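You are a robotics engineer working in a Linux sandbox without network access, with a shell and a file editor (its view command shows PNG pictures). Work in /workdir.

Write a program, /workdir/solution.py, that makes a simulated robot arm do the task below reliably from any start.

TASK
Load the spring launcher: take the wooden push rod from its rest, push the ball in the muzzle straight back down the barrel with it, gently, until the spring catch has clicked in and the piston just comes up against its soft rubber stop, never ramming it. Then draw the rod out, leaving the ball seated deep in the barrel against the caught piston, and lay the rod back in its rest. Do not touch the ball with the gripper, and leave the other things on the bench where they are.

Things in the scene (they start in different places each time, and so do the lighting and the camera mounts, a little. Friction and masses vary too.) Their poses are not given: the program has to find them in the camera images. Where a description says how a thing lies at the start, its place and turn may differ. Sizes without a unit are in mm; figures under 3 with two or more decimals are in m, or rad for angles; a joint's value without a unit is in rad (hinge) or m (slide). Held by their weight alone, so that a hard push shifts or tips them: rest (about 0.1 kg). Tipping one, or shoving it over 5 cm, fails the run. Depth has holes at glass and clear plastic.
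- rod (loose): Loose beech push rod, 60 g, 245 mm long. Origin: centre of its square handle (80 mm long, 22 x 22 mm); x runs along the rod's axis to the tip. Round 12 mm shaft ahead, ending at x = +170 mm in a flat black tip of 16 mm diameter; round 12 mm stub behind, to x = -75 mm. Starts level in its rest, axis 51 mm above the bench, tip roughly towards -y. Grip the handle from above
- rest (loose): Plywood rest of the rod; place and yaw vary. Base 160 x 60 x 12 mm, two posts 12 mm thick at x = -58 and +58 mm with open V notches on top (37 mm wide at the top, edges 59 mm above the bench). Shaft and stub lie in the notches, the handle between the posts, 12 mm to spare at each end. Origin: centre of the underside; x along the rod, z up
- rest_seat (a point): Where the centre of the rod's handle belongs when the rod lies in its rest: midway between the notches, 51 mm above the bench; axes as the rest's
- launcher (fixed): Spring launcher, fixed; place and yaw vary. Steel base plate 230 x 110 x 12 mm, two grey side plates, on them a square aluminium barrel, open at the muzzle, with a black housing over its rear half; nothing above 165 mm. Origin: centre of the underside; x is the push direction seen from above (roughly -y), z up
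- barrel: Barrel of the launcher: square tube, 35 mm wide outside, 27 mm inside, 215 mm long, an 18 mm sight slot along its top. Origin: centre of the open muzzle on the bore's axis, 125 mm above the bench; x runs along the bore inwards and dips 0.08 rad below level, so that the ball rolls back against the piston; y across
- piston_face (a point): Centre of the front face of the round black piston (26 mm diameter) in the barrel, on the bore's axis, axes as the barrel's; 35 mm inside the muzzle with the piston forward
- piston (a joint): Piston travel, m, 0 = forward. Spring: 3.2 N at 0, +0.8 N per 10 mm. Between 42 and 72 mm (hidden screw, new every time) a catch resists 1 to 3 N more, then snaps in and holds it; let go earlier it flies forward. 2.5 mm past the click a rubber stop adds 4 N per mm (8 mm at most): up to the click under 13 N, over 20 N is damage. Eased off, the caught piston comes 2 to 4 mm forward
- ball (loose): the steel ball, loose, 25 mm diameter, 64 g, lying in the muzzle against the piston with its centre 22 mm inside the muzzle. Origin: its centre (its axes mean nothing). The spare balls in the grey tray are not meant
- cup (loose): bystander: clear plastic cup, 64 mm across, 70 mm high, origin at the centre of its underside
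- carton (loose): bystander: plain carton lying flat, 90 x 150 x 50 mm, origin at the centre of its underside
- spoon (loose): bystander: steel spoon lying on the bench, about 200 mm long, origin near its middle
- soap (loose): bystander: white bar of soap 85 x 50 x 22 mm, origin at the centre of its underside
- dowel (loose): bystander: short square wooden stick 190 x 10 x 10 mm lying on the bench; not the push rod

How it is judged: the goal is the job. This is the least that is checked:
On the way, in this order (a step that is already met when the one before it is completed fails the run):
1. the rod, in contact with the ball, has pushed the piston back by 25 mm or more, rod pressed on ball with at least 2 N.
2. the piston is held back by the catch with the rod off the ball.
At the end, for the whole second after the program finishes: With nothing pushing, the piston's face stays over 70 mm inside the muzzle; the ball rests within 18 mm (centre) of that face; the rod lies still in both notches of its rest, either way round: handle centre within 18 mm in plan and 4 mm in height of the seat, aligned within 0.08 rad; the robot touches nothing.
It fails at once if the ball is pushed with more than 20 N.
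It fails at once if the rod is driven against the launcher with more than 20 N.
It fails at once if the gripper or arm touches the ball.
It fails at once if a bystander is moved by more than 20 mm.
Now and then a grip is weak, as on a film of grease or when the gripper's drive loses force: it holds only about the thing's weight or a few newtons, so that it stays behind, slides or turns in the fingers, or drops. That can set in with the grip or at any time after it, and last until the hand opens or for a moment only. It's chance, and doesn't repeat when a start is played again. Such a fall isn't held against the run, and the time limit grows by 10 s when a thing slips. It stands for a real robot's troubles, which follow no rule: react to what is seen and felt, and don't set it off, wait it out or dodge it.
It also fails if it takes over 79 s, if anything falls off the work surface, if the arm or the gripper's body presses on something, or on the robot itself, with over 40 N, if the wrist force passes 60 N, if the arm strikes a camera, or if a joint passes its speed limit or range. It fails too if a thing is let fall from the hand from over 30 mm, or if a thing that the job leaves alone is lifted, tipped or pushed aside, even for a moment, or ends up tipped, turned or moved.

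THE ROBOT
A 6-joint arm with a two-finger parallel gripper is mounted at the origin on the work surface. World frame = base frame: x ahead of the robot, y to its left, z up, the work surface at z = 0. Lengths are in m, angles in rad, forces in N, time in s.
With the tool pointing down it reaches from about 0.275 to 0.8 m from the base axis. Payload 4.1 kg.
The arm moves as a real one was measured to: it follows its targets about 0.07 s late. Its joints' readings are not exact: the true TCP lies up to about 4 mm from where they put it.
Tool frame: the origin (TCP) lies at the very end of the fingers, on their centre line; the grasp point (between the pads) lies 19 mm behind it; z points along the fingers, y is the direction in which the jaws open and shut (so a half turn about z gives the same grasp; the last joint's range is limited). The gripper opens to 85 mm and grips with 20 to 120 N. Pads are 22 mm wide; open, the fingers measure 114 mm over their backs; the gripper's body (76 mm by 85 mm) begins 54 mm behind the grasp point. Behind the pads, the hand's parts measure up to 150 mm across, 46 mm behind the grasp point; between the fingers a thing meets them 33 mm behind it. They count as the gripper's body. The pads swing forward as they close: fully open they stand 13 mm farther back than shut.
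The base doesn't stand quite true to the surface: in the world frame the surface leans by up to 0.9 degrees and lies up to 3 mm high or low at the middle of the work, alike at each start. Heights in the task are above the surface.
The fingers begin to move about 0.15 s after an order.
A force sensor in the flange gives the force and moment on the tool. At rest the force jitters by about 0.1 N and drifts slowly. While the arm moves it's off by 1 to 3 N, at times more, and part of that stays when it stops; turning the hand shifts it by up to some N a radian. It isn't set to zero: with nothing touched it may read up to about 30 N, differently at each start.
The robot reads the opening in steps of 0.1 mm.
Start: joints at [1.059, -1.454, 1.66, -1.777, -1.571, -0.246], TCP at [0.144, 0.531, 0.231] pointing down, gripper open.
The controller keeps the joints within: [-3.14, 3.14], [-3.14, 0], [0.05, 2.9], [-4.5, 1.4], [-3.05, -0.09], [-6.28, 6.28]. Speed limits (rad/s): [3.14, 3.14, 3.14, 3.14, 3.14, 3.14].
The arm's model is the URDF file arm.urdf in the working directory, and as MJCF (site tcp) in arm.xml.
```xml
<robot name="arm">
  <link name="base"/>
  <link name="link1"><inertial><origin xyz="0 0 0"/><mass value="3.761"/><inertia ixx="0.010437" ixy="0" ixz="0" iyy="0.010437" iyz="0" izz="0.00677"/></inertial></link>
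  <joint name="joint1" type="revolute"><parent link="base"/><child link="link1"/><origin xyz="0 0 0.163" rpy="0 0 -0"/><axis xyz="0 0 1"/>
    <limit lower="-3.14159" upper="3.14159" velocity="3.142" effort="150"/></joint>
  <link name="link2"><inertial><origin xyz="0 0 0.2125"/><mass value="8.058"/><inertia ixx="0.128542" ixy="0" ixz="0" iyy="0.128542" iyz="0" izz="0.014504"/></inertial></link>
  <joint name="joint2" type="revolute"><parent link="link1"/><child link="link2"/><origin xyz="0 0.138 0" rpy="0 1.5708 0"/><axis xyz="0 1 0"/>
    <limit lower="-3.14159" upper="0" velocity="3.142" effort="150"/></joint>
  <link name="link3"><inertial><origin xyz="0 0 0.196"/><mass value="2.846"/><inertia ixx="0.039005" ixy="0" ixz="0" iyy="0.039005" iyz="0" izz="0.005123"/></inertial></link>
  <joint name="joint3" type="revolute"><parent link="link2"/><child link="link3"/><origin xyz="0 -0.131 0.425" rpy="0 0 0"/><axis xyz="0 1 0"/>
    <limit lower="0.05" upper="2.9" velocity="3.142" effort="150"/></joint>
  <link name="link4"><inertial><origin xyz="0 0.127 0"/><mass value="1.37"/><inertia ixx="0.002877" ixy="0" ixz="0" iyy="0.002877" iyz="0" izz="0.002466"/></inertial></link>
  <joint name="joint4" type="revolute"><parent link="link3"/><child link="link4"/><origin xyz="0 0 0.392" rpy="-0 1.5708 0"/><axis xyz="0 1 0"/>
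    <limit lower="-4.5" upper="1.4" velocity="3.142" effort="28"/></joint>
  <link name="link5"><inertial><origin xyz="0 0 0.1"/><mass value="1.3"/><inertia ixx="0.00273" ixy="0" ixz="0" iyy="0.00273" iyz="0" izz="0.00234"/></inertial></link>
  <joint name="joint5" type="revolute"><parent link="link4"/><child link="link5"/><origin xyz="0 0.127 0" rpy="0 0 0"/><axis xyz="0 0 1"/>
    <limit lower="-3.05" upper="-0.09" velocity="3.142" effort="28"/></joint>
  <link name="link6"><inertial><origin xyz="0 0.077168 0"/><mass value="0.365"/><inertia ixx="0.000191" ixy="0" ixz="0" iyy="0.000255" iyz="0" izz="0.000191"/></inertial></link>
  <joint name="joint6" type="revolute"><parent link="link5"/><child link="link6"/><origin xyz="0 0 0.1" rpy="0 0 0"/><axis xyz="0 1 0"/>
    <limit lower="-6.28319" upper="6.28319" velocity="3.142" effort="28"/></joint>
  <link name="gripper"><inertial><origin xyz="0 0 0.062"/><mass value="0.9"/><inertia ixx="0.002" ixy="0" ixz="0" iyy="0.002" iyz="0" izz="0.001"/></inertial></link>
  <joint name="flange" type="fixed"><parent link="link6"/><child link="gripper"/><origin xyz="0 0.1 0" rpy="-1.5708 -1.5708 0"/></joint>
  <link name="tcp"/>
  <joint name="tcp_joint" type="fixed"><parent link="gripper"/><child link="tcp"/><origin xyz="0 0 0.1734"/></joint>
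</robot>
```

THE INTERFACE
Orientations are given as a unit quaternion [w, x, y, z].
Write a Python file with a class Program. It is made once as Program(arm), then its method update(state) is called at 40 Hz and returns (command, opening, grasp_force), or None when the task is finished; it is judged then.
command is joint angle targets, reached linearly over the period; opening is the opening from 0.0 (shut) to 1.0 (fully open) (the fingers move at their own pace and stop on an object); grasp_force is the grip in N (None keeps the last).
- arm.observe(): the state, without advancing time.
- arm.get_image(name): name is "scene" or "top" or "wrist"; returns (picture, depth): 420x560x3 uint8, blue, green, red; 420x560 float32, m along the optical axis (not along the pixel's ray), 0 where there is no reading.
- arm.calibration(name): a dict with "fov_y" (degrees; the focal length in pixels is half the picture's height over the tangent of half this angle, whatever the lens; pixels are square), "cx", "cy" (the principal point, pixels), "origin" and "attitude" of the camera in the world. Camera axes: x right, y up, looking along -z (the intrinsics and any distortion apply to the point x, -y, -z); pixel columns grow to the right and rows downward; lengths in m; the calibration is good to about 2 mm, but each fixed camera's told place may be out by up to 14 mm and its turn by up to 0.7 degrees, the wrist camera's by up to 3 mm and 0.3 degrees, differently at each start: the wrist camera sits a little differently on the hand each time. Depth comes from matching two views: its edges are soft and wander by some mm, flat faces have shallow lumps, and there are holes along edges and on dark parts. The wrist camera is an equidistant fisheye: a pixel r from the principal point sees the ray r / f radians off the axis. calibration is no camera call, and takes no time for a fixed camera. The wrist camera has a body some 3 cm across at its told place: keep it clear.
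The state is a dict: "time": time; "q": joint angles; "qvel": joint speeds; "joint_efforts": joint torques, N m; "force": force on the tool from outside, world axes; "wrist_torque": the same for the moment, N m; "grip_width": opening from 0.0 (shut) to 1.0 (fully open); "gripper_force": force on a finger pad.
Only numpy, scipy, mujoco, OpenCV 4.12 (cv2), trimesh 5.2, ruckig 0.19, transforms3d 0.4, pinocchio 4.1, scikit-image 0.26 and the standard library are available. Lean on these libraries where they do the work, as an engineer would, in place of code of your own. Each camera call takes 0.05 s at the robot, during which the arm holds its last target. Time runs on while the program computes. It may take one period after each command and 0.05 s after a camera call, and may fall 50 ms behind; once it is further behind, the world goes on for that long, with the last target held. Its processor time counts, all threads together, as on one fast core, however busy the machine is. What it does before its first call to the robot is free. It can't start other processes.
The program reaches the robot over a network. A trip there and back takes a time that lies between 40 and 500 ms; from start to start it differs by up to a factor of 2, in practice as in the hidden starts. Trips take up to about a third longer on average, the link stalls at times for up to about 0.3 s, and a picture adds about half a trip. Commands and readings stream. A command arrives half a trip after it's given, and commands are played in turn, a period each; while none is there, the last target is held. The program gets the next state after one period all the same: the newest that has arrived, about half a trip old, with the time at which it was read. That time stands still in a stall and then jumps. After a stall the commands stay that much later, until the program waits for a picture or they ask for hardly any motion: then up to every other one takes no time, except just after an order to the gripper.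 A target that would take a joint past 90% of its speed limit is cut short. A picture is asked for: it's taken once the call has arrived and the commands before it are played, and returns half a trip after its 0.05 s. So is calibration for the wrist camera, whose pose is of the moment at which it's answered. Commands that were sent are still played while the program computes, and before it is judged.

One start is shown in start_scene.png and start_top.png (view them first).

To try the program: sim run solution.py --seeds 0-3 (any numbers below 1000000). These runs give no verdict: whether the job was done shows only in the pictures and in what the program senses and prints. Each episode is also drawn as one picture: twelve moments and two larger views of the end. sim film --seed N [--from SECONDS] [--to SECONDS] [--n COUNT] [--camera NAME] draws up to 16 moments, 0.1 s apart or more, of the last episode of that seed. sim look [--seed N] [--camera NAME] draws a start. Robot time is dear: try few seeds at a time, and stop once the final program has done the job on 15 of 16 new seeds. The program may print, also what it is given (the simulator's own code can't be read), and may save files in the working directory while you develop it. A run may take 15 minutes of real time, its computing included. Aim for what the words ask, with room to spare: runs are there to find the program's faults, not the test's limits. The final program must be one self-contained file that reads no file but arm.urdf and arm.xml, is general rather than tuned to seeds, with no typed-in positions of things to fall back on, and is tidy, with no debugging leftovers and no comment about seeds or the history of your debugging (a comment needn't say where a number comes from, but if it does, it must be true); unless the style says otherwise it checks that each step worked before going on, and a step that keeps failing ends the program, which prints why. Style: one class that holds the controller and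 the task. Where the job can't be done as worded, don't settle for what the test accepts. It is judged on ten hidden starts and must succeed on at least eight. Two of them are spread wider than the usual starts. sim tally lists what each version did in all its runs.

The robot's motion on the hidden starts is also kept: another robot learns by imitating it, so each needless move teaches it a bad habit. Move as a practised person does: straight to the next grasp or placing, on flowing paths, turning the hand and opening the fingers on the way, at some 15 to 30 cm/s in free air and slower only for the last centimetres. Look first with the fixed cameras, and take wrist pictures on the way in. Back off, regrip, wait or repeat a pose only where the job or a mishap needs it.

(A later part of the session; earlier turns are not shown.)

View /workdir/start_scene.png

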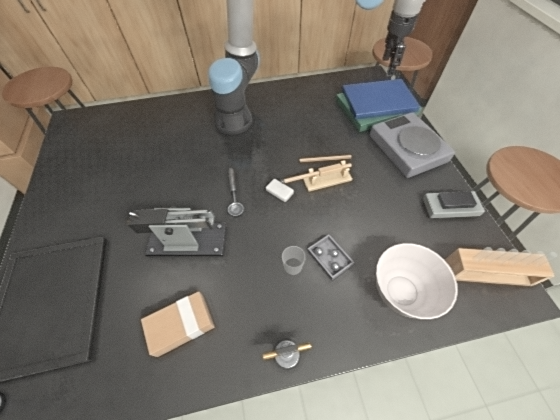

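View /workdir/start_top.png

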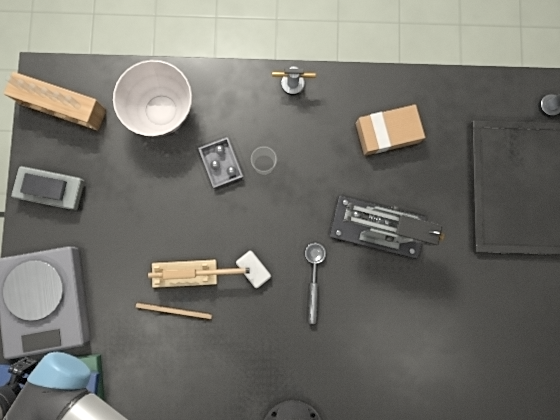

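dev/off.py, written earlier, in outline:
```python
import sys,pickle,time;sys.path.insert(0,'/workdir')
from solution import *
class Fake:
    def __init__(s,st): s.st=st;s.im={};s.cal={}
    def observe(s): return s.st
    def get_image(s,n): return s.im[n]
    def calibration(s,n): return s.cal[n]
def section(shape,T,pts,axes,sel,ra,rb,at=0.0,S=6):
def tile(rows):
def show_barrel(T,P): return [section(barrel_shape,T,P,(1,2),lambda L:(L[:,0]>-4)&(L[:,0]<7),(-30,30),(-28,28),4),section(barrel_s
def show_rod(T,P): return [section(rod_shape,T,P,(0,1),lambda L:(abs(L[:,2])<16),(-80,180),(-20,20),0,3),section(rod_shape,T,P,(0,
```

```bash
cd /workdir; cat > solution.py <<'E'
"""Load the spring launcher with the push rod, then lay the rod back in its rest.

Poses are 4x4 matrices, in the world frame unless said otherwise. The hand frame is the
tool frame turned over: origin at the TCP, x towards the wrist camera, z back along the
fingers. Lengths are in m, angles in rad, forces in N, times in s.
"""
from itertools import product
from types import SimpleNamespace

import cv2
import mujoco
import numpy as np
from numpy.linalg import inv, norm
from scipy.optimize import least_squares
from scipy.signal import windows
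from scipy.spatial.transform import Rotation

# Motion
PERIOD = 0.025
FAST, MEDIUM, SLOW = 0.28, 0.15, 0.06
TURN_RATE = 1.5
BLEND = 0.45                    # time over which a path's corners and ends are rounded
CARRY_HEIGHT = 0.18             # above everything on the bench

# Grip
MAX_OPENING = 0.085
READY_WIDTH = 0.044             # jaw gap for going round the handle
HANDLE_HELD, NOTHING_HELD = 0.018, 0.007    # jaw gaps above / below which this is so
GRIP_FORCE = 60.0
LEAN = np.radians(30)           # the hand leans back so that its camera sees the rod's tip
GRIP_AT = 0.018                 # along the handle, near the rod's balance point
GRIP_DEPTH = 0.015              # of the rod's axis behind the TCP
MAX_GRIPS, MAX_PUSHES = 6, 4

# Things
TIP, WOOD_END = 0.170, 0.161    # along the rod
SEAT_HEIGHT = 0.051
MUZZLE_HEIGHT, DIP = 0.125, 0.08
BALL_FRONT = 0.0095             # inside the muzzle, with the piston forward
BALL_FRONT_CAUGHT = 0.043       # at least this far in, once the catch holds the piston
PRELOAD, SPRING_RATE = 3.2, 80.0

# Push
LEVER = 0.185                   # wrist moment per newton of push on the rod's tip
ARM_STIFFNESS = 11500.0
MAX_LAG = 0.3                   # the command leads the measured tip by no more motion than this
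FREE_TRAVEL = 0.034             # of the piston: safely short of the earliest rubber stop
MAX_TRAVEL = 0.080

X, Y, Z, YAW, PITCH, ROLL = range(6)


def pose(x=0.0, y=0.0, z=0.0, yaw=0.0, pitch=0.0, roll=0.0):
    matrix = np.eye(4)
    matrix[:3, :3] = Rotation.from_euler("ZYX", [yaw, pitch, roll]).as_matrix()
    matrix[:3, 3] = x, y, z
    return matrix


def coordinates(matrix):
    """Inverse of pose(). Yaw is cut at +y, away from where the rod normally points."""
    yaw, pitch, roll = Rotation.from_matrix(matrix[:3, :3]).as_euler("ZYX")
    return np.r_[matrix[:3, 3], yaw - 2 * np.pi * (yaw > np.pi / 2), pitch, roll]


def pose_along(origin, direction, up):
    """The pose whose x is `direction` and whose z is as near `up` as that allows."""
    forward = direction / norm(direction)
    left = np.cross(up, forward)
    left /= norm(left)
    matrix = np.eye(4)
    matrix[:3] = np.c_[forward, left, np.cross(forward, left), origin]
    return matrix


def part_way(start, end, share, height):
    """The pose that share of the way from `start` to `end`, at the given height."""
    point = (1 - share) * coordinates(start) + share * coordinates(end)
    point[Z] = height
    return pose(*point)


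def seen_from(frame, points):
    return (points - frame[:3, 3]) @ frame[:3, :3]


def tip_of(rod):
    return rod[:3, 3] + TIP * rod[:3, 0]


# Shapes, as signed distances of points given in the thing's own frame.

def solid(*excesses):
    """Signed distance to a solid, from how far a point lies beyond each pair of its faces."""
    excess = np.stack(excesses)
    return norm(np.maximum(excess, 0), axis=0) + np.minimum(excess.max(axis=0), 0)


def beyond(value, low, high):
    return np.maximum(low - value, value - high)


def rod_shape(points):
    """The rod's wooden part."""
    x, y, z = points.T
    handle = solid(abs(x) - 0.040, abs(y) - 0.011, abs(z) - 0.011)
    shaft = solid(beyond(x, -0.075, WOOD_END), np.hypot(y, z) - 0.006)
    return np.minimum(handle, shaft)


def rest_shape(points):
    x, y, z = abs(points.T[0]), abs(points.T[1]), points.T[2]
    base = solid(x - 0.080, y - 0.030, beyond(z, 0.0, 0.012))
    stem = solid(beyond(x, 0.052, 0.064), y - 0.008, beyond(z, 0.0, 0.044))
    fork = solid(beyond(x, 0.052, 0.064), y - 0.019, beyond(z - 0.8 * y, 0.036, 0.044))
    return np.minimum(base, np.minimum(stem, fork))


def barrel_shape(points):
    x, y, z = points.T
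    tube = solid(beyond(x, 0.0, 0.215), abs(y) - 0.0175, abs(z) - 0.0175)
    collar = solid(beyond(x, 0.0, 0.008), abs(y) - 0.0215, abs(z) - 0.0215)
    bore = solid(abs(y) - 0.0135, abs(z) - 0.0135)
    slot = solid(abs(y) - 0.009, -z)
    return np.maximum(np.minimum(tube, collar), -np.minimum(bore, slot))


def hand_shape(points, width):
    """The room the hand needs: the fingers with the gap between them, body and camera."""
    x, y, z = points.T
    fingers = solid(abs(x) - 0.012, abs(y) - width / 2 - 0.013, beyond(z, 0.0, 0.06))
    body = solid(abs(x) - 0.040, abs(y) - 0.075, beyond(z, 0.06, 0.3))
    camera = solid(beyond(x, 0.0, 0.09), abs(y) - 0.04, beyond(z, 0.12, 0.17))
    return np.minimum(fingers, np.minimum(body, camera))


# Fitting shapes to points.

def thinned(points, spacing):
    """One point per cube of the given size."""
    cells = np.floor(points / spacing).astype(np.int64) @ [1, 1 << 20, 1 << 40]
    return points[np.unique(cells, return_index=True)[1]]


def scan(shape, points, guess, reach, step, tolerance):
    """Try a grid of shifts within `reach` (x, y) of a pose; return the best and its misfit."""
    shifts = np.array(list(product(*(np.arange(-r, r + step / 2, step) for r in (*reach, 0.0)))))
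    shifted = seen_from(guess, points) - shifts[:, None]
    distance = shape(shifted.reshape(-1, 3)).reshape(len(shifts), -1)
    misfit = (np.minimum(abs(distance), tolerance) ** 2).mean(axis=1)
    return guess @ pose(*shifts[misfit.argmin()]), misfit.min()


def fit(shape, points, guess, free, tolerance):
    """Refine the `free` coordinates of a shape's pose, ignoring stray points."""
    local = seen_from(guess, points)
    select = np.eye(6)[free] * [1, 1, 1, 10, 10, 10]

    def softened(change):
        return np.arctan(shape(seen_from(pose(*change @ select), local)) / tolerance)

    result = least_squares(softened, np.zeros(len(free)), x_scale=0.003, ftol=1e-4, max_nfev=20)
    return guess @ pose(*result.x @ select)


def centred(points, guess, paired=False):
    """Move a pose sideways onto the middle of a strip of points, or of a pair of strips."""
    x, y, _ = seen_from(guess, points).T
    terms = np.c_[np.ones(len(x)), x, np.sign(y) * paired]
    offset, slope, _ = np.linalg.lstsq(terms, y, rcond=None)[0]
    return guess @ pose(y=offset, yaw=slope)


def fit_bench(points):
    """The plane z = a x + b y + c that most of the points near z = 0 lie in."""
    points = points[abs(points[:, 2]) < 0.04]
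    if len(points) < 200:
        raise RuntimeError("the bench is not in the picture")
    terms = np.c_[points[:, :2], np.ones(len(points))]
    plane = np.array([0, 0, np.median(points[:, 2])])
    for band in (0.012, 0.008, 0.005, 0.003, 0.003):
        near = abs(terms @ plane - points[:, 2]) < band
        plane = np.linalg.lstsq(terms[near], points[near, 2], rcond=None)[0]
    return plane


def slender_lines(points, count):
    """Centre and direction of the most stick-like runs of points, best first."""
    points = thinned(points, 0.004)
    if len(points) < 30:
        return
    first, second = points[np.random.default_rng(0).integers(len(points), size=(2, 4000))]
    length = norm(second - first, axis=1)
    usable = np.flatnonzero((length > 0.05) & (length < 0.22))[:len(points) // 2 + 100]
    middle, axis = (first + second)[usable] / 2, (second - first)[usable] / length[usable, None]
    along = points @ axis.T - (middle * axis).sum(axis=1)
    away = (points ** 2).sum(axis=1)[:, None] - 2 * points @ middle.T + (middle ** 2).sum(axis=1) - along ** 2
    core = (abs(along) < 0.16) & (away < 0.011 ** 2)
    crowd = (abs(along) < 0.16) & (away > 0.018 ** 2) & (away < 0.03 ** 2)
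    score = core.sum(axis=0) - crowd.sum(axis=0)
    for _ in range(count):
        if score.max(initial=0) < 25:
            return
        members = core[:, score.argmax()]
        centre = points[members].mean(axis=0)
        yield centre, np.linalg.svd(points[members] - centre, full_matrices=False)[2][0]
        score[core[members].sum(axis=0) > 0.4 * core.sum(axis=0)] = 0


def fit_rod(points, centre, directions, up, noise):
    """Fit the rod to wooden points along a line; return its pose and the points round it."""
    x, y, z = seen_from(pose_along(centre, directions[0], up), points).T
    near = thinned(points[(abs(x) < 0.2) & (np.hypot(y, z) < 0.02)], 0.002)
    fits = []
    for direction in directions:
        rod = pose_along(centre, direction, up) @ pose(x=-0.04, z=-0.006)
        for reach, step, tolerance in ((0.1, 0.005, 0.006), (0.02, 0.001, 2.5 * noise)):
            rod, misfit = scan(rod_shape, near[::3], rod, (reach, 0.0), step, tolerance)
            rod = fit(rod_shape, near[::2], rod, [X, Y, Z, YAW, PITCH], tolerance / 1.5)
        fits.append((misfit, rod))
    rod = min(fits, key=lambda entry: entry[0])[1]
    x, y, z = seen_from(rod, near).T
    clear_of_posts = abs(abs(x) - 0.058) > 0.016
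    rod = centred(near[(z > 0) & (abs(y) < np.where(abs(x) < 0.04, 0.015, 0.009)) & clear_of_posts], rod)
    return pose_along(rod[:3, 3], rod[:3, 0], up), near


class Program:
    """The task is written as generators that yield once per control period."""

    def __init__(self, arm):
        self.model = mujoco.MjModel.from_xml_path("arm.xml")
        self.data = mujoco.MjData(self.model)
        self.arm = arm
        self.state = arm.observe()
        self.q = self.previous_q = np.array(self.state["q"])
        self.opening = READY_WIDTH / MAX_OPENING
        self.cameras = {name: self._calibrate(name) for name in ("top", "scene", "wrist")}
        self.bench = np.zeros(3)
        self.barrel = self.rest = None
        self.hold = None                # the rod's pose in the hand frame, while it is held
        self.loaded = self.has_dropped = False
        self.grips = self.pushes = 0
        self.steps = self._start()

    def update(self, state):
        self.state = state
        if self.hold is not None and self._width() < NOTHING_HELD:
            self.steps = self._after_drop()
        q = self.q
        try:
            next(self.steps)
        except StopIteration:
            return None
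        except RuntimeError as reason:
            print(f"Giving up: {reason}.")
            return None
        self.previous_q = q
        return self.q, self.opening, GRIP_FORCE

    # ---- The task

    def _start(self):
        rough = self._survey()
        yield from self._move((self._hover_pose(rough), FAST))
        view = self._look("wrist")
        self._centre_camera(view)
        rod = self._find_rod(view, lowest=0.03, heading=rough[:3, 0])
        if rod is None:
            raise RuntimeError("the rod is not where the fixed cameras showed it")
        self.barrel[:3, 3] += rod[:3, 3] - rough[:3, 3]     # the fixed camera errs alike for both
        self.rest = self._upright(rod, 0.0)
        self.rest = self._fit_rest(view, rod, [X])
        yield from self._work(rod, view)

    def _work(self, rod, view):
        """From above the rod: use it and lay it down, until launcher and rod are both right."""
        while not (self.loaded and self._is_seated(rod)):
            yield from self._pick_up(rod, view)
            if self.hold is not None and not self.loaded:
                yield from self._load()
            if self.hold is not None:
                rod = yield from self._lay_down()
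            else:
                rod = yield from self._search()
            rod, view = yield from self._go_over(rod)
        print("Done: the launcher is loaded and the rod lies in its rest.")

    def _after_drop(self):
        print("The rod has slipped out of the fingers.")
        self.hold = None
        yield from self._brake()
        rod = yield from self._search()
        rod, view = yield from self._go_over(rod)
        yield from self._work(rod, view)

    def _search(self):
        """Find a lost rod: from where the hand is, or else with the hand raised clear."""
        self.has_dropped = True
        self.opening = READY_WIDTH / MAX_OPENING
        for last_try in (False, True):
            for name in ("wrist", "scene", "top"):
                rod = self._find_rod(self._look(name))
                if rod is not None:
                    return rod
            if not last_try:
                hand = self._hand(self.q)
                yield from self._move((part_way(hand, hand, 0, 0.26) @ pose(x=-0.1, z=0.06), FAST))
        raise RuntimeError("the rod is nowhere to be seen")

    def _go_over(self, rod):
        """Bring the hand over the rod and measure it from there."""
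        for _ in range(3):
            hand, hover = self._hand(self.q), self._hover_pose(rod)
            x, y, _, yaw = abs(coordinates(hover) - coordinates(hand))[:4]
            legs = [(hover, FAST)]
            if np.hypot(x, y) > 0.08 or yaw > 0.5:
                height = max(hand[Z, 3], hover[Z, 3])
                if self._near_launcher(hand) or self._near_launcher(hover):
                    height = max(height, CARRY_HEIGHT + 0.02)
                legs[:0] = [(part_way(hand, hover, share, height), FAST) for share in (0.05, 0.85)]
            yield from self._move(*legs)
            view = self._look("wrist")
            seen = self._find_rod(view)
            if seen is None:
                rod = yield from self._search()
            elif norm(tip_of(seen) - tip_of(rod)) > 0.06:
                rod = seen
            else:
                if rest_shape(seen_from(self.rest, seen[:3, 3])) < 0.05 and not self._is_seated(seen):
                    self.rest = self._fit_rest(view, seen, [X, Y, YAW])
                return seen, view
        raise RuntimeError("the rod cannot be seen properly from above")

    def _pick_up(self, rod, view):
        self.grips += 1
        if self.grips > MAX_GRIPS:
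            raise RuntimeError(f"the job is not done after {MAX_GRIPS} grips on the rod")
        grip, width = self._choose_grip(rod, view)
        self.opening = width / MAX_OPENING
        hand = self._hand(self.q)
        legs = [(pose(z=0.02) @ grip, FAST), (grip, SLOW)]
        if hand[Z, 3] > grip[Z, 3] + 0.12:
            legs.insert(0, (part_way(grip, grip, 0, hand[Z, 3] - 0.01), FAST))
        yield from self._move(*legs)
        self.opening = 0.0
        for _ in range(round(1.2 / PERIOD)):
            yield
            if self.state["gripper_force"] > GRIP_FORCE / 2 and self._width() < 0.025:
                break
        if self._width() > NOTHING_HELD:
            self.hold = inv(grip) @ rod
        else:
            print("The fingers closed on nothing.")

    def _load(self):
        """Carry the rod to the launcher and push the ball home. Returns early if the grip is poor."""
        viewpoint = self._barrel_viewpoint()
        yield from self._move(*self._lift_legs(viewpoint), (viewpoint, FAST))
        view = self._look("wrist")
        while self._check_hold(view) and not self.loaded:
            self.pushes += 1
            if self.pushes > MAX_PUSHES:
                raise RuntimeError(f"the catch is not holding after {MAX_PUSHES} pushes")
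            self.barrel = self._fit_barrel(view)
            yield from self._move((self._tip_at(-0.025), MEDIUM), (self._tip_at(-0.004), SLOW))
            firm = yield from self._push()
            view = self._look("wrist")
            self.loaded = self._ball_front(view) > BALL_FRONT_CAUGHT
            print("front", self._ball_front(view))
            if not firm:
                self._check_hold(view)
                return

    def _push(self):
        """Push the piston to its stop, feel that the catch holds, and draw the rod out.

        Returns whether the grip stayed firm.
        """
        feel = yield from self._enter_muzzle()
        outcome = "blocked" if feel is None else (yield from self._press(feel, trust_catch=True))
        if outcome == "stop" and not (yield from self._ease_off(feel)):
            print("The catch is not holding yet.")
            outcome = yield from self._press(feel, trust_catch=False)
            if outcome == "stop" and not (yield from self._ease_off(feel)):
                outcome = "not caught"
        if outcome != "stop":
            print(f"Backing out of the barrel: {outcome}.")
            if self.hold is not None:
                yield from self._back_out()
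        return outcome != "slipping"

    def _enter_muzzle(self):
        """Creep past the muzzle's rim. Returns the zeroed force gauge, or None if the tip is blocked."""
        readings, feel = [], None
        while self._tip_depth() < 0.001:
            if self._tip_depth() < -0.0025 or feel is None:
                readings.append(np.r_[self.state["force"], self.state["wrist_torque"]])
                feel = SimpleNamespace(zero=np.median(readings[-5:], axis=0), friction=[])
            elif abs(self._push_force(feel)) > 2.0:
                return None
            yield from self._advance(0.009, 0.0)
        return feel

    def _push_force(self, feel):
        """The push on the tip, from the wrist moment, which is far steadier than the force reading."""
        return -(self.state["wrist_torque"] - feel.zero[3:]) @ self.barrel[:3, 1] / LEVER

    def _press(self, feel, trust_catch):
        """Compress the spring until the rubber stop is felt; return what ended the push.

        Over the spring's own force, the catch adds up to 3 N and lets go again. Before it
        has let go only a greater excess can be the stop; afterwards any clear rise is.
        """
        speed, axial, highest = 0.009, 0.0, 0.0
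        catch_passed = clicked = False
        steady_at = self._tip_depth()
        for _ in range(round(20 / PERIOD)):
            depth, force = self._tip_depth(), self._push_force(feel)
            travel = depth - BALL_FRONT
            spring = PRELOAD + SPRING_RATE * max(travel, 0.0)
            if 0.003 < travel < 0.015:
                feel.friction.append(force - spring)
            excess = force - spring - np.clip(np.median(feel.friction or [0.5]), 0.0, 1.2)
            axial += 0.4 * (-(self.state["force"] - feel.zero[:3]) @ self.barrel[:3, 0] - axial)

            if excess > (1.2 if catch_passed and trust_catch else 4.0) or axial > spring + 5.5:
                if travel > FREE_TRAVEL:
                    print("stop", travel, force, axial, excess, catch_passed, clicked)
                    return "stop"
                if excess > 4.0 or axial > spring + 5.5:
                    return "blocked"
            if excess > -1.1 or travel < 0.002:
                steady_at = depth
            elif depth > steady_at + 0.003 or travel > MAX_TRAVEL:
                yield from self._brake()
                if not self._check_hold(self._look("wrist")):
                    return "slipping"
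                steady_at = depth + 0.008
            if travel > MAX_TRAVEL:
                return "no stop felt"

            if travel > 0.015:
                highest = max(highest, excess)
                clicked |= travel > FREE_TRAVEL and excess < -1.1
                catch_passed |= clicked or (highest > 0.7 and excess < highest - 0.6)
            if travel < FREE_TRAVEL - 0.006:
                wanted = 0.025
            else:
                wanted = 0.003 if clicked or not trust_catch else 0.005 if catch_passed else 0.007
            speed += np.clip(wanted - speed, -0.003, 0.001)
            yield from self._advance(speed, force)
        return "no progress"

    def _advance(self, speed, force):
        """One period along the bore, never far ahead of where the tip was last measured."""
        depth = self._tip_depth(self.q)
        limit = self._tip_depth() + max(force, 0.0) / ARM_STIFFNESS + speed * MAX_LAG
        self._aim(self._tip_at(np.clip(limit, depth, depth + speed * PERIOD)))
        yield

    def _ease_off(self, feel):
        """Draw the rod out, slowly at first. Stops and returns False if the spring follows it."""
        stop = self._tip_depth()
        checked = False
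        for _ in self._move((self._tip_at(stop - 0.011), 0.02), (self._tip_at(-0.035), MEDIUM),
                            (self._barrel_viewpoint(), FAST)):
            yield
            if not checked and self._tip_depth() < stop - 0.006:
                checked = True
                if self._push_force(feel) > PRELOAD:
                    yield from self._brake()
                    return False
        return True

    def _back_out(self):
        """Let the spring out gently, so that the ball stays in the barrel, and draw the rod clear."""
        hand, depth = self._hand(self.q), self._tip_depth(self.q)
        near, clear = (pose(*self.barrel[:3, 0] * (target - depth)) @ hand
                       for target in (min(depth, 0.005), -0.035))
        yield from self._move((near, SLOW), (clear, MEDIUM), (self._barrel_viewpoint(), FAST))

    def _lay_down(self):
        """Carry the rod to its rest, lay it in the notches and let go. Returns where it should lie."""
        offset = pose(-0.06, 0.025, 0.09) if self.has_dropped else pose(z=0.06)
        above = self.rest @ offset @ inv(self.rest) @ self._laid_pose() @ inv(self.hold)
        legs = self._lift_legs(above)
        hand = legs[-1][0] if legs else self._hand(self.q)
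        yield from self._move(*legs, (part_way(hand, above, 0.75, CARRY_HEIGHT - 0.015), FAST), (above, FAST))
        view = self._look("wrist")
        self._check_hold(view)
        if self.hold is None:
            return (yield from self._search())
        rest = self._fit_rest(view, view.hand @ self.hold, [X, Y, YAW] if self.has_dropped else [X, Y])
        if self.has_dropped or norm(rest[:2, 3] - self.rest[:2, 3]) > 0.004:
            self.rest = rest
        self.has_dropped = False
        rod = self._laid_pose()
        hand = rod @ inv(self.hold)
        yield from self._move((pose(z=0.025) @ hand, MEDIUM), (pose(z=0.0008) @ hand, SLOW))
        self.hold = None
        self.opening = READY_WIDTH / MAX_OPENING
        yield from self._wait(0.2)
        return rod

    # ---- Where the hand goes

    def _hover_pose(self, rod):
        """The hand pose from which the wrist camera sees the whole rod."""
        height = max(self._height(rod[:3, 3]) + 0.085, 0.12)
        if self._near_launcher(rod):
            height = max(height, CARRY_HEIGHT + 0.02)
        return self._upright(rod, height) @ pose(x=-0.007, pitch=-LEAN) @ pose(z=-GRIP_DEPTH)

    def _near_launcher(self, frame):
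        x, y, _ = seen_from(self.barrel, frame[:3, 3])
        return -0.1 < x < 0.33 and abs(y) < 0.13

    def _choose_grip(self, rod, view):
        """The first hand pose and jaw gap, in order of preference, that meets nothing but the rod."""
        points = thinned(view.points[(view.height > 0.005)], 0.003)
        points = points[(norm(points[:, :2] - rod[:2, 3], axis=1) < 0.2)
                        & (rod_shape(seen_from(rod, points)) > 0.005)
                        & (hand_shape(seen_from(view.hand, points), MAX_OPENING) > 0.012)]
        options = []
        for lean, along, width in product((LEAN, LEAN / 2, 0.0), (GRIP_AT, 0.005, 0.028, -0.01, -0.025),
                                          (READY_WIDTH, 0.032)):
            lean_on_rod = np.clip(lean + coordinates(rod)[PITCH], -LEAN, LEAN)
            grip = rod @ pose(x=along, pitch=-lean_on_rod) @ pose(z=-GRIP_DEPTH)
            lowest = self._height(grip[:3, 3]) - 0.011 * abs(grip[Z, 0])
            grip = grip @ pose(z=max(0.004 - lowest, 0.0) / grip[Z, 2])
            hits = sum((hand_shape(seen_from(pose(z=rise) @ grip, points), width) < 0.002).sum()
                       for rise in (0.0, 0.03, 0.06))
            if hits < 4:
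                return grip, width
            options.append((hits, grip, width))
        hits, grip, width = min(options, key=lambda option: option[0])
        if hits > 60:
            raise RuntimeError("the rod lies where the fingers cannot get round it")
        return grip, width

    def _lift_legs(self, goal):
        """Legs that take a rod just gripped up to carrying height, towards `goal`."""
        hand = self._hand(self.q)
        if hand[Z, 3] > CARRY_HEIGHT - 0.025:
            return []
        rod = hand @ self.hold
        if self._is_seated(rod):
            return [(pose(z=0.012) @ hand, 0.1), (pose(z=0.05) @ hand, FAST),
                    (part_way(hand, goal, 0.25, CARRY_HEIGHT - 0.015), FAST)]
        legs = [(pose(z=0.005) @ hand, SLOW)]
        x, y, _ = seen_from(self.barrel, np.linspace(rod[:3, 3] - 0.075 * rod[:3, 0], tip_of(rod), 25)).T
        under_barrel = x[(abs(y) < 0.035) & (x > -0.02) & (x < 0.23)]
        if under_barrel.size:
            outwards = -self._upright(self.barrel, 0.0)[:3, 0]
            legs.append((pose(*outwards * (under_barrel.max() + 0.035)) @ pose(z=0.015) @ hand, SLOW))
        return legs + [(part_way(legs[-1][0], goal, 0, CARRY_HEIGHT + 0.01), FAST)]

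    def _barrel_viewpoint(self):
        """The hand pose just short of the muzzle from which the camera sees it past the rod."""
        rod = self.barrel @ pose(pitch=-DIP) @ pose(-0.195, 0.033, 0.06, pitch=-0.15)
        hand = rod @ inv(self.hold)
        if not self._hold_is_usable():
            hand = rod @ pose(x=-0.02, pitch=-LEAN) @ pose(z=-GRIP_DEPTH)
        return hand

    def _tip_at(self, depth):
        """The hand pose that puts the rod on the bore's axis with its tip at `depth`."""
        return self.barrel @ pose(x=depth - TIP) @ inv(self.hold)

    def _tip_depth(self, q=None):
        hand = self._hand(self.state["q"] if q is None else q)
        return seen_from(self.barrel, tip_of(hand @ self.hold))[X]

    def _laid_pose(self):
        """Where to lay the rod: in its seat, or farther back if the fingers would meet the front post."""
        back = max(self._grip_place() - 0.030, 0.0)
        if back < 0.010:
            return self.rest @ pose(x=-back, z=SEAT_HEIGHT)
        handle_on_rear_post = self.rest @ pose(x=0.064, z=SEAT_HEIGHT, pitch=0.11)
        return handle_on_rear_post @ pose(x=-0.064 - np.clip(back, 0.022, 0.065))

    def _grip_place(self):
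        """How far along the rod the fingers' centre line crosses it."""
        return -self.hold[X, 3] / self.hold[X, 0]

    def _hold_is_usable(self):
        return (self._width() > HANDLE_HELD and -0.015 < self._grip_place() < 0.033
                and abs(coordinates(self.hold)[PITCH] - LEAN) < 0.2)

    def _is_seated(self, rod):
        x, y, z = seen_from(self.rest, rod[:3, 3])
        return (abs(x) < 0.014 and abs(y) < 0.005 and abs(z - SEAT_HEIGHT) < 0.003
                and norm(np.cross(rod[:3, 0], self.rest[:3, 0])) < 0.05)

    # ---- Perception

    def _calibrate(self, name):
        """A camera's pixel rays and its pose, in the hand frame for the wrist camera."""
        told = self.arm.calibration(name)
        focal = 210 / np.tan(np.radians(told["fov_y"]) / 2)
        row, column = np.mgrid[:420, :560].astype(np.float32)
        right, up = (column - told["cx"]) / focal, (told["cy"] - row) / focal
        eye = pose(*told["origin"])
        eye[:3, :3] = Rotation.from_quat(told["attitude"], scalar_first=True).as_matrix()
        if name == "wrist":
            angle = np.maximum(np.hypot(right, up), 1e-6)
            right, up = right * np.tan(angle) / angle, up * np.tan(angle) / angle
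            eye = inv(self._hand(self.state["q"])) @ eye
        return SimpleNamespace(rays=np.dstack([right, up, -np.ones_like(up)]), pose=eye)

    def _look(self, name):
        """Take a picture: world points, their heights over the bench, and which are wood."""
        camera, on_hand = self.cameras[name], name == "wrist"
        picture, depth = self.arm.get_image(name)
        self.state = self.arm.observe()
        hand = self._hand(self.state["q"])
        eye = hand @ camera.pose if on_hand else camera.pose
        valid = depth > 0
        points = (camera.rays[valid] * depth[valid, None]) @ eye[:3, :3].T + eye[:3, 3]
        bench = fit_bench(points[::23])
        height = points[:, 2] - points[:, :2] @ bench[:2] - bench[2]
        blue, green, red = picture[valid].astype(np.float32).T
        wood = (red - blue > 0.045 * (red + green + blue + 30)) & (red > 50)
        if on_hand:
            self.bench = bench
            step = cv2.morphologyEx(depth, cv2.MORPH_GRADIENT, np.ones((3, 3), np.uint8))
            keep = (step < 0.025 * depth)[valid]
        else:
            points[:, 2] = height + points[:, :2] @ self.bench[:2] + self.bench[2]
            keep = norm(points[:, :2], axis=1) < 0.9
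        return SimpleNamespace(points=points[keep], height=height[keep], wood=wood[keep], unfiltered=points,
                               hand=hand, noise=0.001 if on_hand else 0.003)

    def _centre_camera(self, view):
        """Correct the wrist camera's sideways place: the pads' faces must be symmetric."""
        x, y, z = seen_from(view.hand, view.unfiltered).T
        faces = []
        for side in (1, -1):
            across = y[(abs(x) < 0.008) & (abs(z - 0.024) < 0.012) & (abs(side * y - self._width() / 2) < 0.006)]
            if len(across) < 30:
                return
            crowding = (abs(across - across[:, None]) < 0.0006).sum(axis=1)
            faces.append(across[crowding.argmax()])
        error = np.mean(faces)
        print("pads", error, faces[0] - faces[1] - self._width())
        self.cameras["wrist"].pose[Y, 3] -= error
        view.points -= error * view.hand[:3, 1]

    def _up(self):
        normal = np.r_[-self.bench[:2], 1.0]
        return normal / norm(normal)

    def _height(self, point):
        return point[2] - self.bench @ [point[0], point[1], 1.0]

    def _upright(self, frame, height):
        """A pose with the place and heading of `frame`, square to the bench and `height` above it."""
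        up, place, heading = self._up(), frame[:3, 3], frame[:3, 0]
        return pose_along(place + up * (height - self._height(place)), heading - up * (up @ heading), up)

    def _survey(self):
        """Find the barrel and the rod roughly, with a fixed camera. Returns the rod's pose."""
        for name in ("top", "scene"):
            view = self._look(name)
            self.barrel = self._find_barrel(view)
            rod = self._find_rod(view, lowest=0.03, heading=np.array([0, -1, 0]))
            if self.barrel is not None and rod is not None:
                return self._upright(rod, SEAT_HEIGHT)
        raise RuntimeError("the fixed cameras do not show both the launcher and the rod")

    def _find_barrel(self, view):
        """The barrel is the long, narrow thing at its height; the muzzle is its +y end."""
        cell = 0.005
        points = view.points[(view.height > 0.118) & (view.height < 0.17)]
        index = tuple(((points[:, :2] + 1) / cell).astype(int).T)
        occupied = np.zeros((400, 400), np.uint8)
        occupied[index] = 1
        labels = cv2.connectedComponents(cv2.dilate(occupied, np.ones((2, 2), np.uint8)))[1][index]
        for label in np.argsort(-np.bincount(labels)):
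            blob = thinned(points[labels == label] * [1, 1, 0], cell)
            if len(blob) < 150:
                continue
            axis = np.linalg.svd(blob - blob.mean(axis=0), full_matrices=False)[2][0]
            frame = pose_along(blob.mean(axis=0), -axis * np.sign(axis[1]), [0, 0, 1])
            low, high = np.percentile(seen_from(frame, blob), [0.5, 99.5], axis=0)
            if 0.19 < high[X] - low[X] < 0.27 and high[Y] - low[Y] < 0.1:
                return self._upright(frame @ pose(x=low[X]), MUZZLE_HEIGHT) @ pose(pitch=DIP)
        return None

    def _fit_barrel(self, view):
        """The barrel's pose: depth and height from its shape, side and yaw from its two top rails."""
        barrel = self._upright(self.barrel, MUZZLE_HEIGHT) @ pose(pitch=DIP)
        points = view.points[(view.height > 0.1) & (view.height < 0.152) & ~view.wood]
        x, y, _ = seen_from(barrel, points).T
        points = thinned(points[(x > -0.03) & (x < 0.1) & (abs(y) < 0.045)], 0.0015)
        if len(points) < 400:
            raise RuntimeError("the muzzle is not where the fixed cameras showed it")
        barrel, _ = scan(barrel_shape, points[::8], barrel, (0.021, 0.021), 0.003, 0.003)
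        for tolerance in (0.003, 0.002, 0.001):
            near = points[abs(barrel_shape(seen_from(barrel, points))) < 2.5 * tolerance]
            barrel = fit(barrel_shape, near, barrel, [X, Z], tolerance)
            x, y, z = seen_from(barrel, points).T
            rails = (x > 0.014) & (abs(z - 0.0175) < 0.0018) & (abs(y) < 0.024)
            if min((y[rails] > 0).sum(), (y[rails] < 0).sum()) < 30:
                raise RuntimeError("the barrel cannot be made out well enough to enter it")
            barrel = centred(points[rails], barrel, paired=True)
        print("barrel", coordinates(inv(self.barrel) @ barrel), self._height(barrel[:3, 3]), (y[rails] > 0).sum(), (y[rails] < 0).sum())
        return barrel

    def _ball_front(self, view):
        """How far in the first thing in the bore is, as seen through the sight slot."""
        x, y, z = seen_from(self.barrel, view.points[~view.wood]).T
        in_bore = np.sort(x[(x > 0.004) & (abs(y) < 0.005) & (z > -0.006) & (z < 0.014)])
        return in_bore[15] if len(in_bore) > 15 else np.inf

    def _fit_rest(self, view, rod, free):
        rest = self._upright(self.rest, 0.0)
        points = thinned(view.points[view.wood & (view.height > 0.008) & (view.height < 0.062)], 0.002)
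        reach = 0.03 if YAW in free else 0.015
        points = points[(rod_shape(seen_from(rod, points)) > 0.003) & (rest_shape(seen_from(rest, points)) < reach)]
        if len(points) < 100:
            return self.rest
        turns = np.linspace(-0.3, 0.3, 7) if YAW in free else [0.0]
        rest, _ = min((scan(rest_shape, points[::len(points) // 150 + 1], rest @ pose(yaw=turn),
                            (reach, reach * (Y in free)), reach / 6, 0.004) for turn in turns),
                      key=lambda entry: entry[1])
        rest = fit(rest_shape, points, rest, free, 0.002)
        print("rest", coordinates(inv(self.rest) @ rest), len(points))
        return rest

    def _find_rod(self, view, lowest=0.004, heading=None):
        """The pose of the loose rod, or None. Other wooden things lack its handle or its shaft."""
        points = view.points[view.wood & (view.height > lowest) & (view.height < 0.17)]
        for centre, axis in slender_lines(points, count=4):
            directions = [axis, -axis] if heading is None else [axis * np.sign(axis @ heading)]
            rod, near = fit_rod(points, centre, directions, self._up(), view.noise)
            x, y, z = seen_from(rod, near).T
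            handle = (abs(x) < 0.038) & (z > 0.002)
            shaft = (x > 0.07) & (x < WOOD_END) & (np.hypot(y, z) < 0.006 + 2 * view.noise)
            if (handle.sum() > 100 and y[handle].std() > 0.004 and shaft.sum() > 30 and y[shaft].std() < 0.0045
                    and self._height(rod[:3, 3]) > 0.006):
                print("rod", coordinates(rod), handle.sum(), y[handle].std(), shaft.sum(), y[shaft].std())
                return rod
        return None

    def _check_hold(self, view):
        """Measure the rod in the fingers. Returns whether it has stayed put and can be pushed with."""
        expected = self.hold
        points = seen_from(view.hand, view.points[view.wood & (view.height > 0.065)])
        points = points[(abs(points[:, Y]) < 0.016) & (norm(points, axis=1) < 0.23)]
        for centre, axis in slender_lines(points, count=1):
            up = np.array([0, 0, 1])
            rod, near = fit_rod(points, centre, [axis * np.sign(axis @ expected[:3, 0])], up, view.noise)
            if self._width() < HANDLE_HELD:
                rod = rod @ pose(x=np.percentile(seen_from(rod, near)[:, X], 99.5) - WOOD_END)
            side = (rod @ pose(x=0.12))[Y, 3]      # the pads keep the rod square to them
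            self.hold = pose(rod[X, 3], side, rod[Z, 3], pitch=coordinates(rod)[PITCH])
        if self.hold is expected:
            if self._width() < NOTHING_HELD:
                self.hold = None
            print("The rod cannot be seen in the fingers.")
            return False
        x, _, z, _, pitch, _ = coordinates(inv(expected) @ self.hold)
        print("hold", coordinates(inv(expected) @ self.hold))
        if np.hypot(x, z) > 0.005 or abs(pitch) > 0.06:
            print(f"The rod has moved {1000 * np.hypot(x, z):.0f} mm and {abs(pitch):.2f} rad in the fingers.")
            return False
        return self._hold_is_usable()

    # ---- Motion

    def _hand(self, q):
        self.data.qpos[:] = q
        mujoco.mj_kinematics(self.model, self.data)
        matrix = np.eye(4)
        matrix[:3] = np.c_[self.data.site_xmat[0].reshape(3, 3) * [1, -1, -1], self.data.site_xpos[0]]
        return matrix

    def _width(self):
        return self.state["grip_width"] * MAX_OPENING

    def _aim(self, target):
        """Set the joint targets for a hand pose near the present one."""
        q, jacobian = self.q.copy(), np.zeros((6, 6))
        for _ in range(12):
            hand = self._hand(q)
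            turn = Rotation.from_matrix(target[:3, :3] @ hand[:3, :3].T).as_rotvec()
            error = np.r_[target[:3, 3] - hand[:3, 3], turn]
            if norm(error) < 1e-6:
                break
            mujoco.mj_comPos(self.model, self.data)
            mujoco.mj_jacSite(self.model, self.data, jacobian[:3], jacobian[3:], 0)
            q += np.linalg.solve(jacobian, error)
        low, high = self.model.jnt_range.T
        if norm(error) > 1e-4 or (q < low + 0.02).any() or (q > high - 0.02).any():
            raise RuntimeError("the arm cannot reach where it has to go")
        self.q = q

    def _move(self, *legs):
        """Flow through legs of (hand pose, speed) and come to rest at the last."""
        knots, times = [coordinates(self._hand(self.q))], [0.0]
        for target, speed in legs:
            knots.append(coordinates(target))
            change = knots[-1] - knots[-2]
            times.append(times[-1] + max(norm(change[:3]) / speed, norm(change[3:]) / TURN_RATE, 1e-3))
        window = windows.hann(round(BLEND / PERIOD))[1:-1]
        ticks = np.arange(2 - len(window), np.ceil(times[-1] / PERIOD) + len(window)) * PERIOD
        path = [np.convolve(np.interp(ticks, times, values), window / window.sum(), "valid")
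                for values in np.transpose(knots)]
        for point in np.transpose(path):
            self._aim(pose(*point))
            yield

    def _brake(self):
        """Run the present motion out smoothly."""
        step = self.q - self.previous_q
        for share in np.linspace(1, 0, 9)[1:]:
            self.q = self.q + share * step
            yield

    def _wait(self, seconds):
        for _ in range(round(seconds / PERIOD)):
            yield
E
python3 - <<'E'
import pickle,glob,sys
sys.path.insert(0,'/workdir/dev')
from off import *
d=pickle.load(open(glob.glob('/workdir/data/r011*')[0],'rb'));L=d['log'];B=L[600][1]['barrel'];print((L[600][0]['wrist_torque']-L[300][0]['wrist_torque'])@B[:3,:3],L[600][0]['time'],L[300][0]['time'])
for k in range(10):
    d=pickle.load(open(f'data/g{k}.pkl','rb'));a=Fake(d['st'])
    for c in('top','scene','wrist'): a.im[c],a.cal[c]=d[c]
    t=time.process_time();p=Program(a);rod=p._survey();print(round(time.process_time()-t,3))
    v=p._look('scene');b=p._find_barrel(v);print('   scene',None if b is None else coordinates(b),coordinates(p.barrel));p._find_rod(v);p._find_rod(p._look('top'))
E
```

```text
[-0.0099  1.7837 -0.0107] 16.025 8.3417
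rod [ 0.3852  0.3637  0.0473 -1.4155  0.0311 -0.    ] 214 0.005039148760414512 172 0.0035744827654164346
0.415
   scene [ 0.5178 -0.1899  0.125  -1.8374  0.08    0.    ] [ 0.5296 -0.1899  0.125  -1.8423  0.08    0.    ]
rod [ 0.3872  0.3499  0.0491 -1.4112  0.0634  0.    ] 176 0.004671110637725745 150 0.003529411206267763
rod [ 0.4373  0.301   0.0466 -1.5336  0.0268  0.    ] 195 0.0048377508387685494 140 0.0031451565856662447
0.236
   scene [ 0.6127 -0.154   0.125  -1.5985  0.08    0.    ] [ 0.6016 -0.133   0.125  -1.6167  0.08    0.    ]
rod [ 0.4535  0.2851  0.049  -1.5768  0.0135  0.    ] 119 0.005758875183720321 83 0.0037593617337265666
rod [ 0.4373  0.3     0.0463 -1.5329  0.0327  0.    ] 198 0.004901484106835215 139 0.0031273979448578817
rod [ 0.4727  0.3195  0.0483 -1.7887  0.0493  0.    ] 211 0.005140629827167052 153 0.003325735899132794
0.298
   scene [ 0.5967 -0.1316  0.125  -1.8157  0.08    0.    ] [ 0.6151 -0.1373  0.125  -1.8447  0.08    0.    ]
rod [ 0.4725  0.3189  0.0487 -1.7884  0.0526  0.    ] 208 0.005098953246739603 152 0.0032983159106060164
rod [ 0.5081  0.2571  0.0461 -1.8106  0.0311  0.    ] 185 0.004690463776959381 153 0.0032809272830710496
0.202
   scene [ 0.5035 -0.098   0.125  -1.6046  0.08    0.    ] [ 0.5047 -0.1057  0.125  -1.6385  0.08    0.    ]
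rod [ 0.5104  0.2617  0.0499 -1.8203  0.0275 -0.    ] 131 0.006319228689182925 76 0.002858689126629526
rod [ 0.5078  0.2556  0.0464 -1.8116  0.0331  0.    ] 181 0.004670629151312006 153 0.003304279521218884
rod [ 0.3848  0.4067  0.046  -1.3026  0.0166 -0.    ] 241 0.005590731786476203 144 0.0030885869113825735
0.22
   scene [ 0.702  -0.0592  0.125  -1.6785  0.08   -0.    ] [ 0.7001 -0.0601  0.125  -1.7167  0.08    0.    ]
rod [ 0.3847  0.4068  0.0464 -1.3015  0.0285  0.    ] 237 0.005525702820725493 146 0.0031494819590058717
rod [ 0.5048  0.4077  0.0489 -1.2082  0.0553 -0.    ] 201 0.004946264594865283 139 0.00303187289102693
0.234
   scene [ 0.5774 -0.0978  0.125  -1.7792  0.08    0.    ] [ 0.5797 -0.0907  0.125  -1.8385  0.08    0.    ]
rod [ 0.5027  0.4094  0.0497 -1.2365  0.0222  0.    ] 130 0.006203776104859428 97 0.0035851078162890157
rod [ 0.5056  0.4059  0.0483 -1.2094  0.052  -0.    ] 203 0.004972702991379205 136 0.003049377119361068
rod [ 0.5183  0.1614  0.0477 -1.3371  0.0485  0.    ] 200 0.004947914548351343 149 0.003191632635096197
0.241
   scene [ 0.5139 -0.0836  0.125  -1.6262  0.08    0.    ] [ 0.5046 -0.0896  0.125  -1.6475  0.08    0.    ]
rod [ 0.5328  0.1642  0.0496 -1.3599  0.0187 -0.    ] 135 0.005642606412426169 85 0.0028071708470339004
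rod [ 0.5183  0.1612  0.0478 -1.3373  0.0535  0.    ] 200 0.004944401314542919 150 0.003233567596833366
rod [ 0.4415  0.217   0.0483 -1.7403  0.0389  0.    ] 213 0.005280432743527178 167 0.004044596183842805
0.264
   scene [ 0.6488  0.0346  0.125  -1.6805  0.08    0.    ] [ 0.6408  0.0299  0.125  -1.7204  0.08    0.    ]
rod [ 0.4608  0.2155  0.0488 -1.7733  0.0168  0.    ] 131 0.005745922450276217 72 0.0031463013498002775
rod [ 0.441   0.215   0.0487 -1.7394  0.0384  0.    ] 203 0.005127898435807878 162 0.0038593525198843074
rod [ 0.4055  0.35    0.0476 -1.2296  0.035  -0.    ] 210 0.004941722475555158 178 0.0038025651815199097
0.274
   scene [ 0.6321 -0.1419  0.125  -1.4004  0.08   -0.    ] [ 0.6582 -0.1366  0.125  -1.4467  0.08    0.    ]
rod [ 0.3808  0.3569  0.049  -1.2707  0.0182 -0.    ] 117 0.006376061999244628 66 0.0036055335656106175
rod [ 0.4066  0.3471  0.0481 -1.2307  0.0478  0.    ] 206 0.004812745308507095 168 0.003772127615811319
rod [ 0.5082  0.2015  0.0475 -1.5644  0.0352  0.    ] 193 0.005094938339427988 171 0.004029166259355546
0.254
   scene [ 0.5241 -0.1005  0.125  -1.7023  0.08    0.    ] [ 0.5351 -0.111   0.125  -1.7238  0.08   -0.    ]
rod [ 0.5059  0.2052  0.0492 -1.615   0.0132  0.    ] 143 0.0057546379441232465 89 0.003514047108561192
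rod [ 0.5082  0.1988  0.0479 -1.5658  0.0444  0.    ] 189 0.0051012151029229905 171 0.004018398540900978
```

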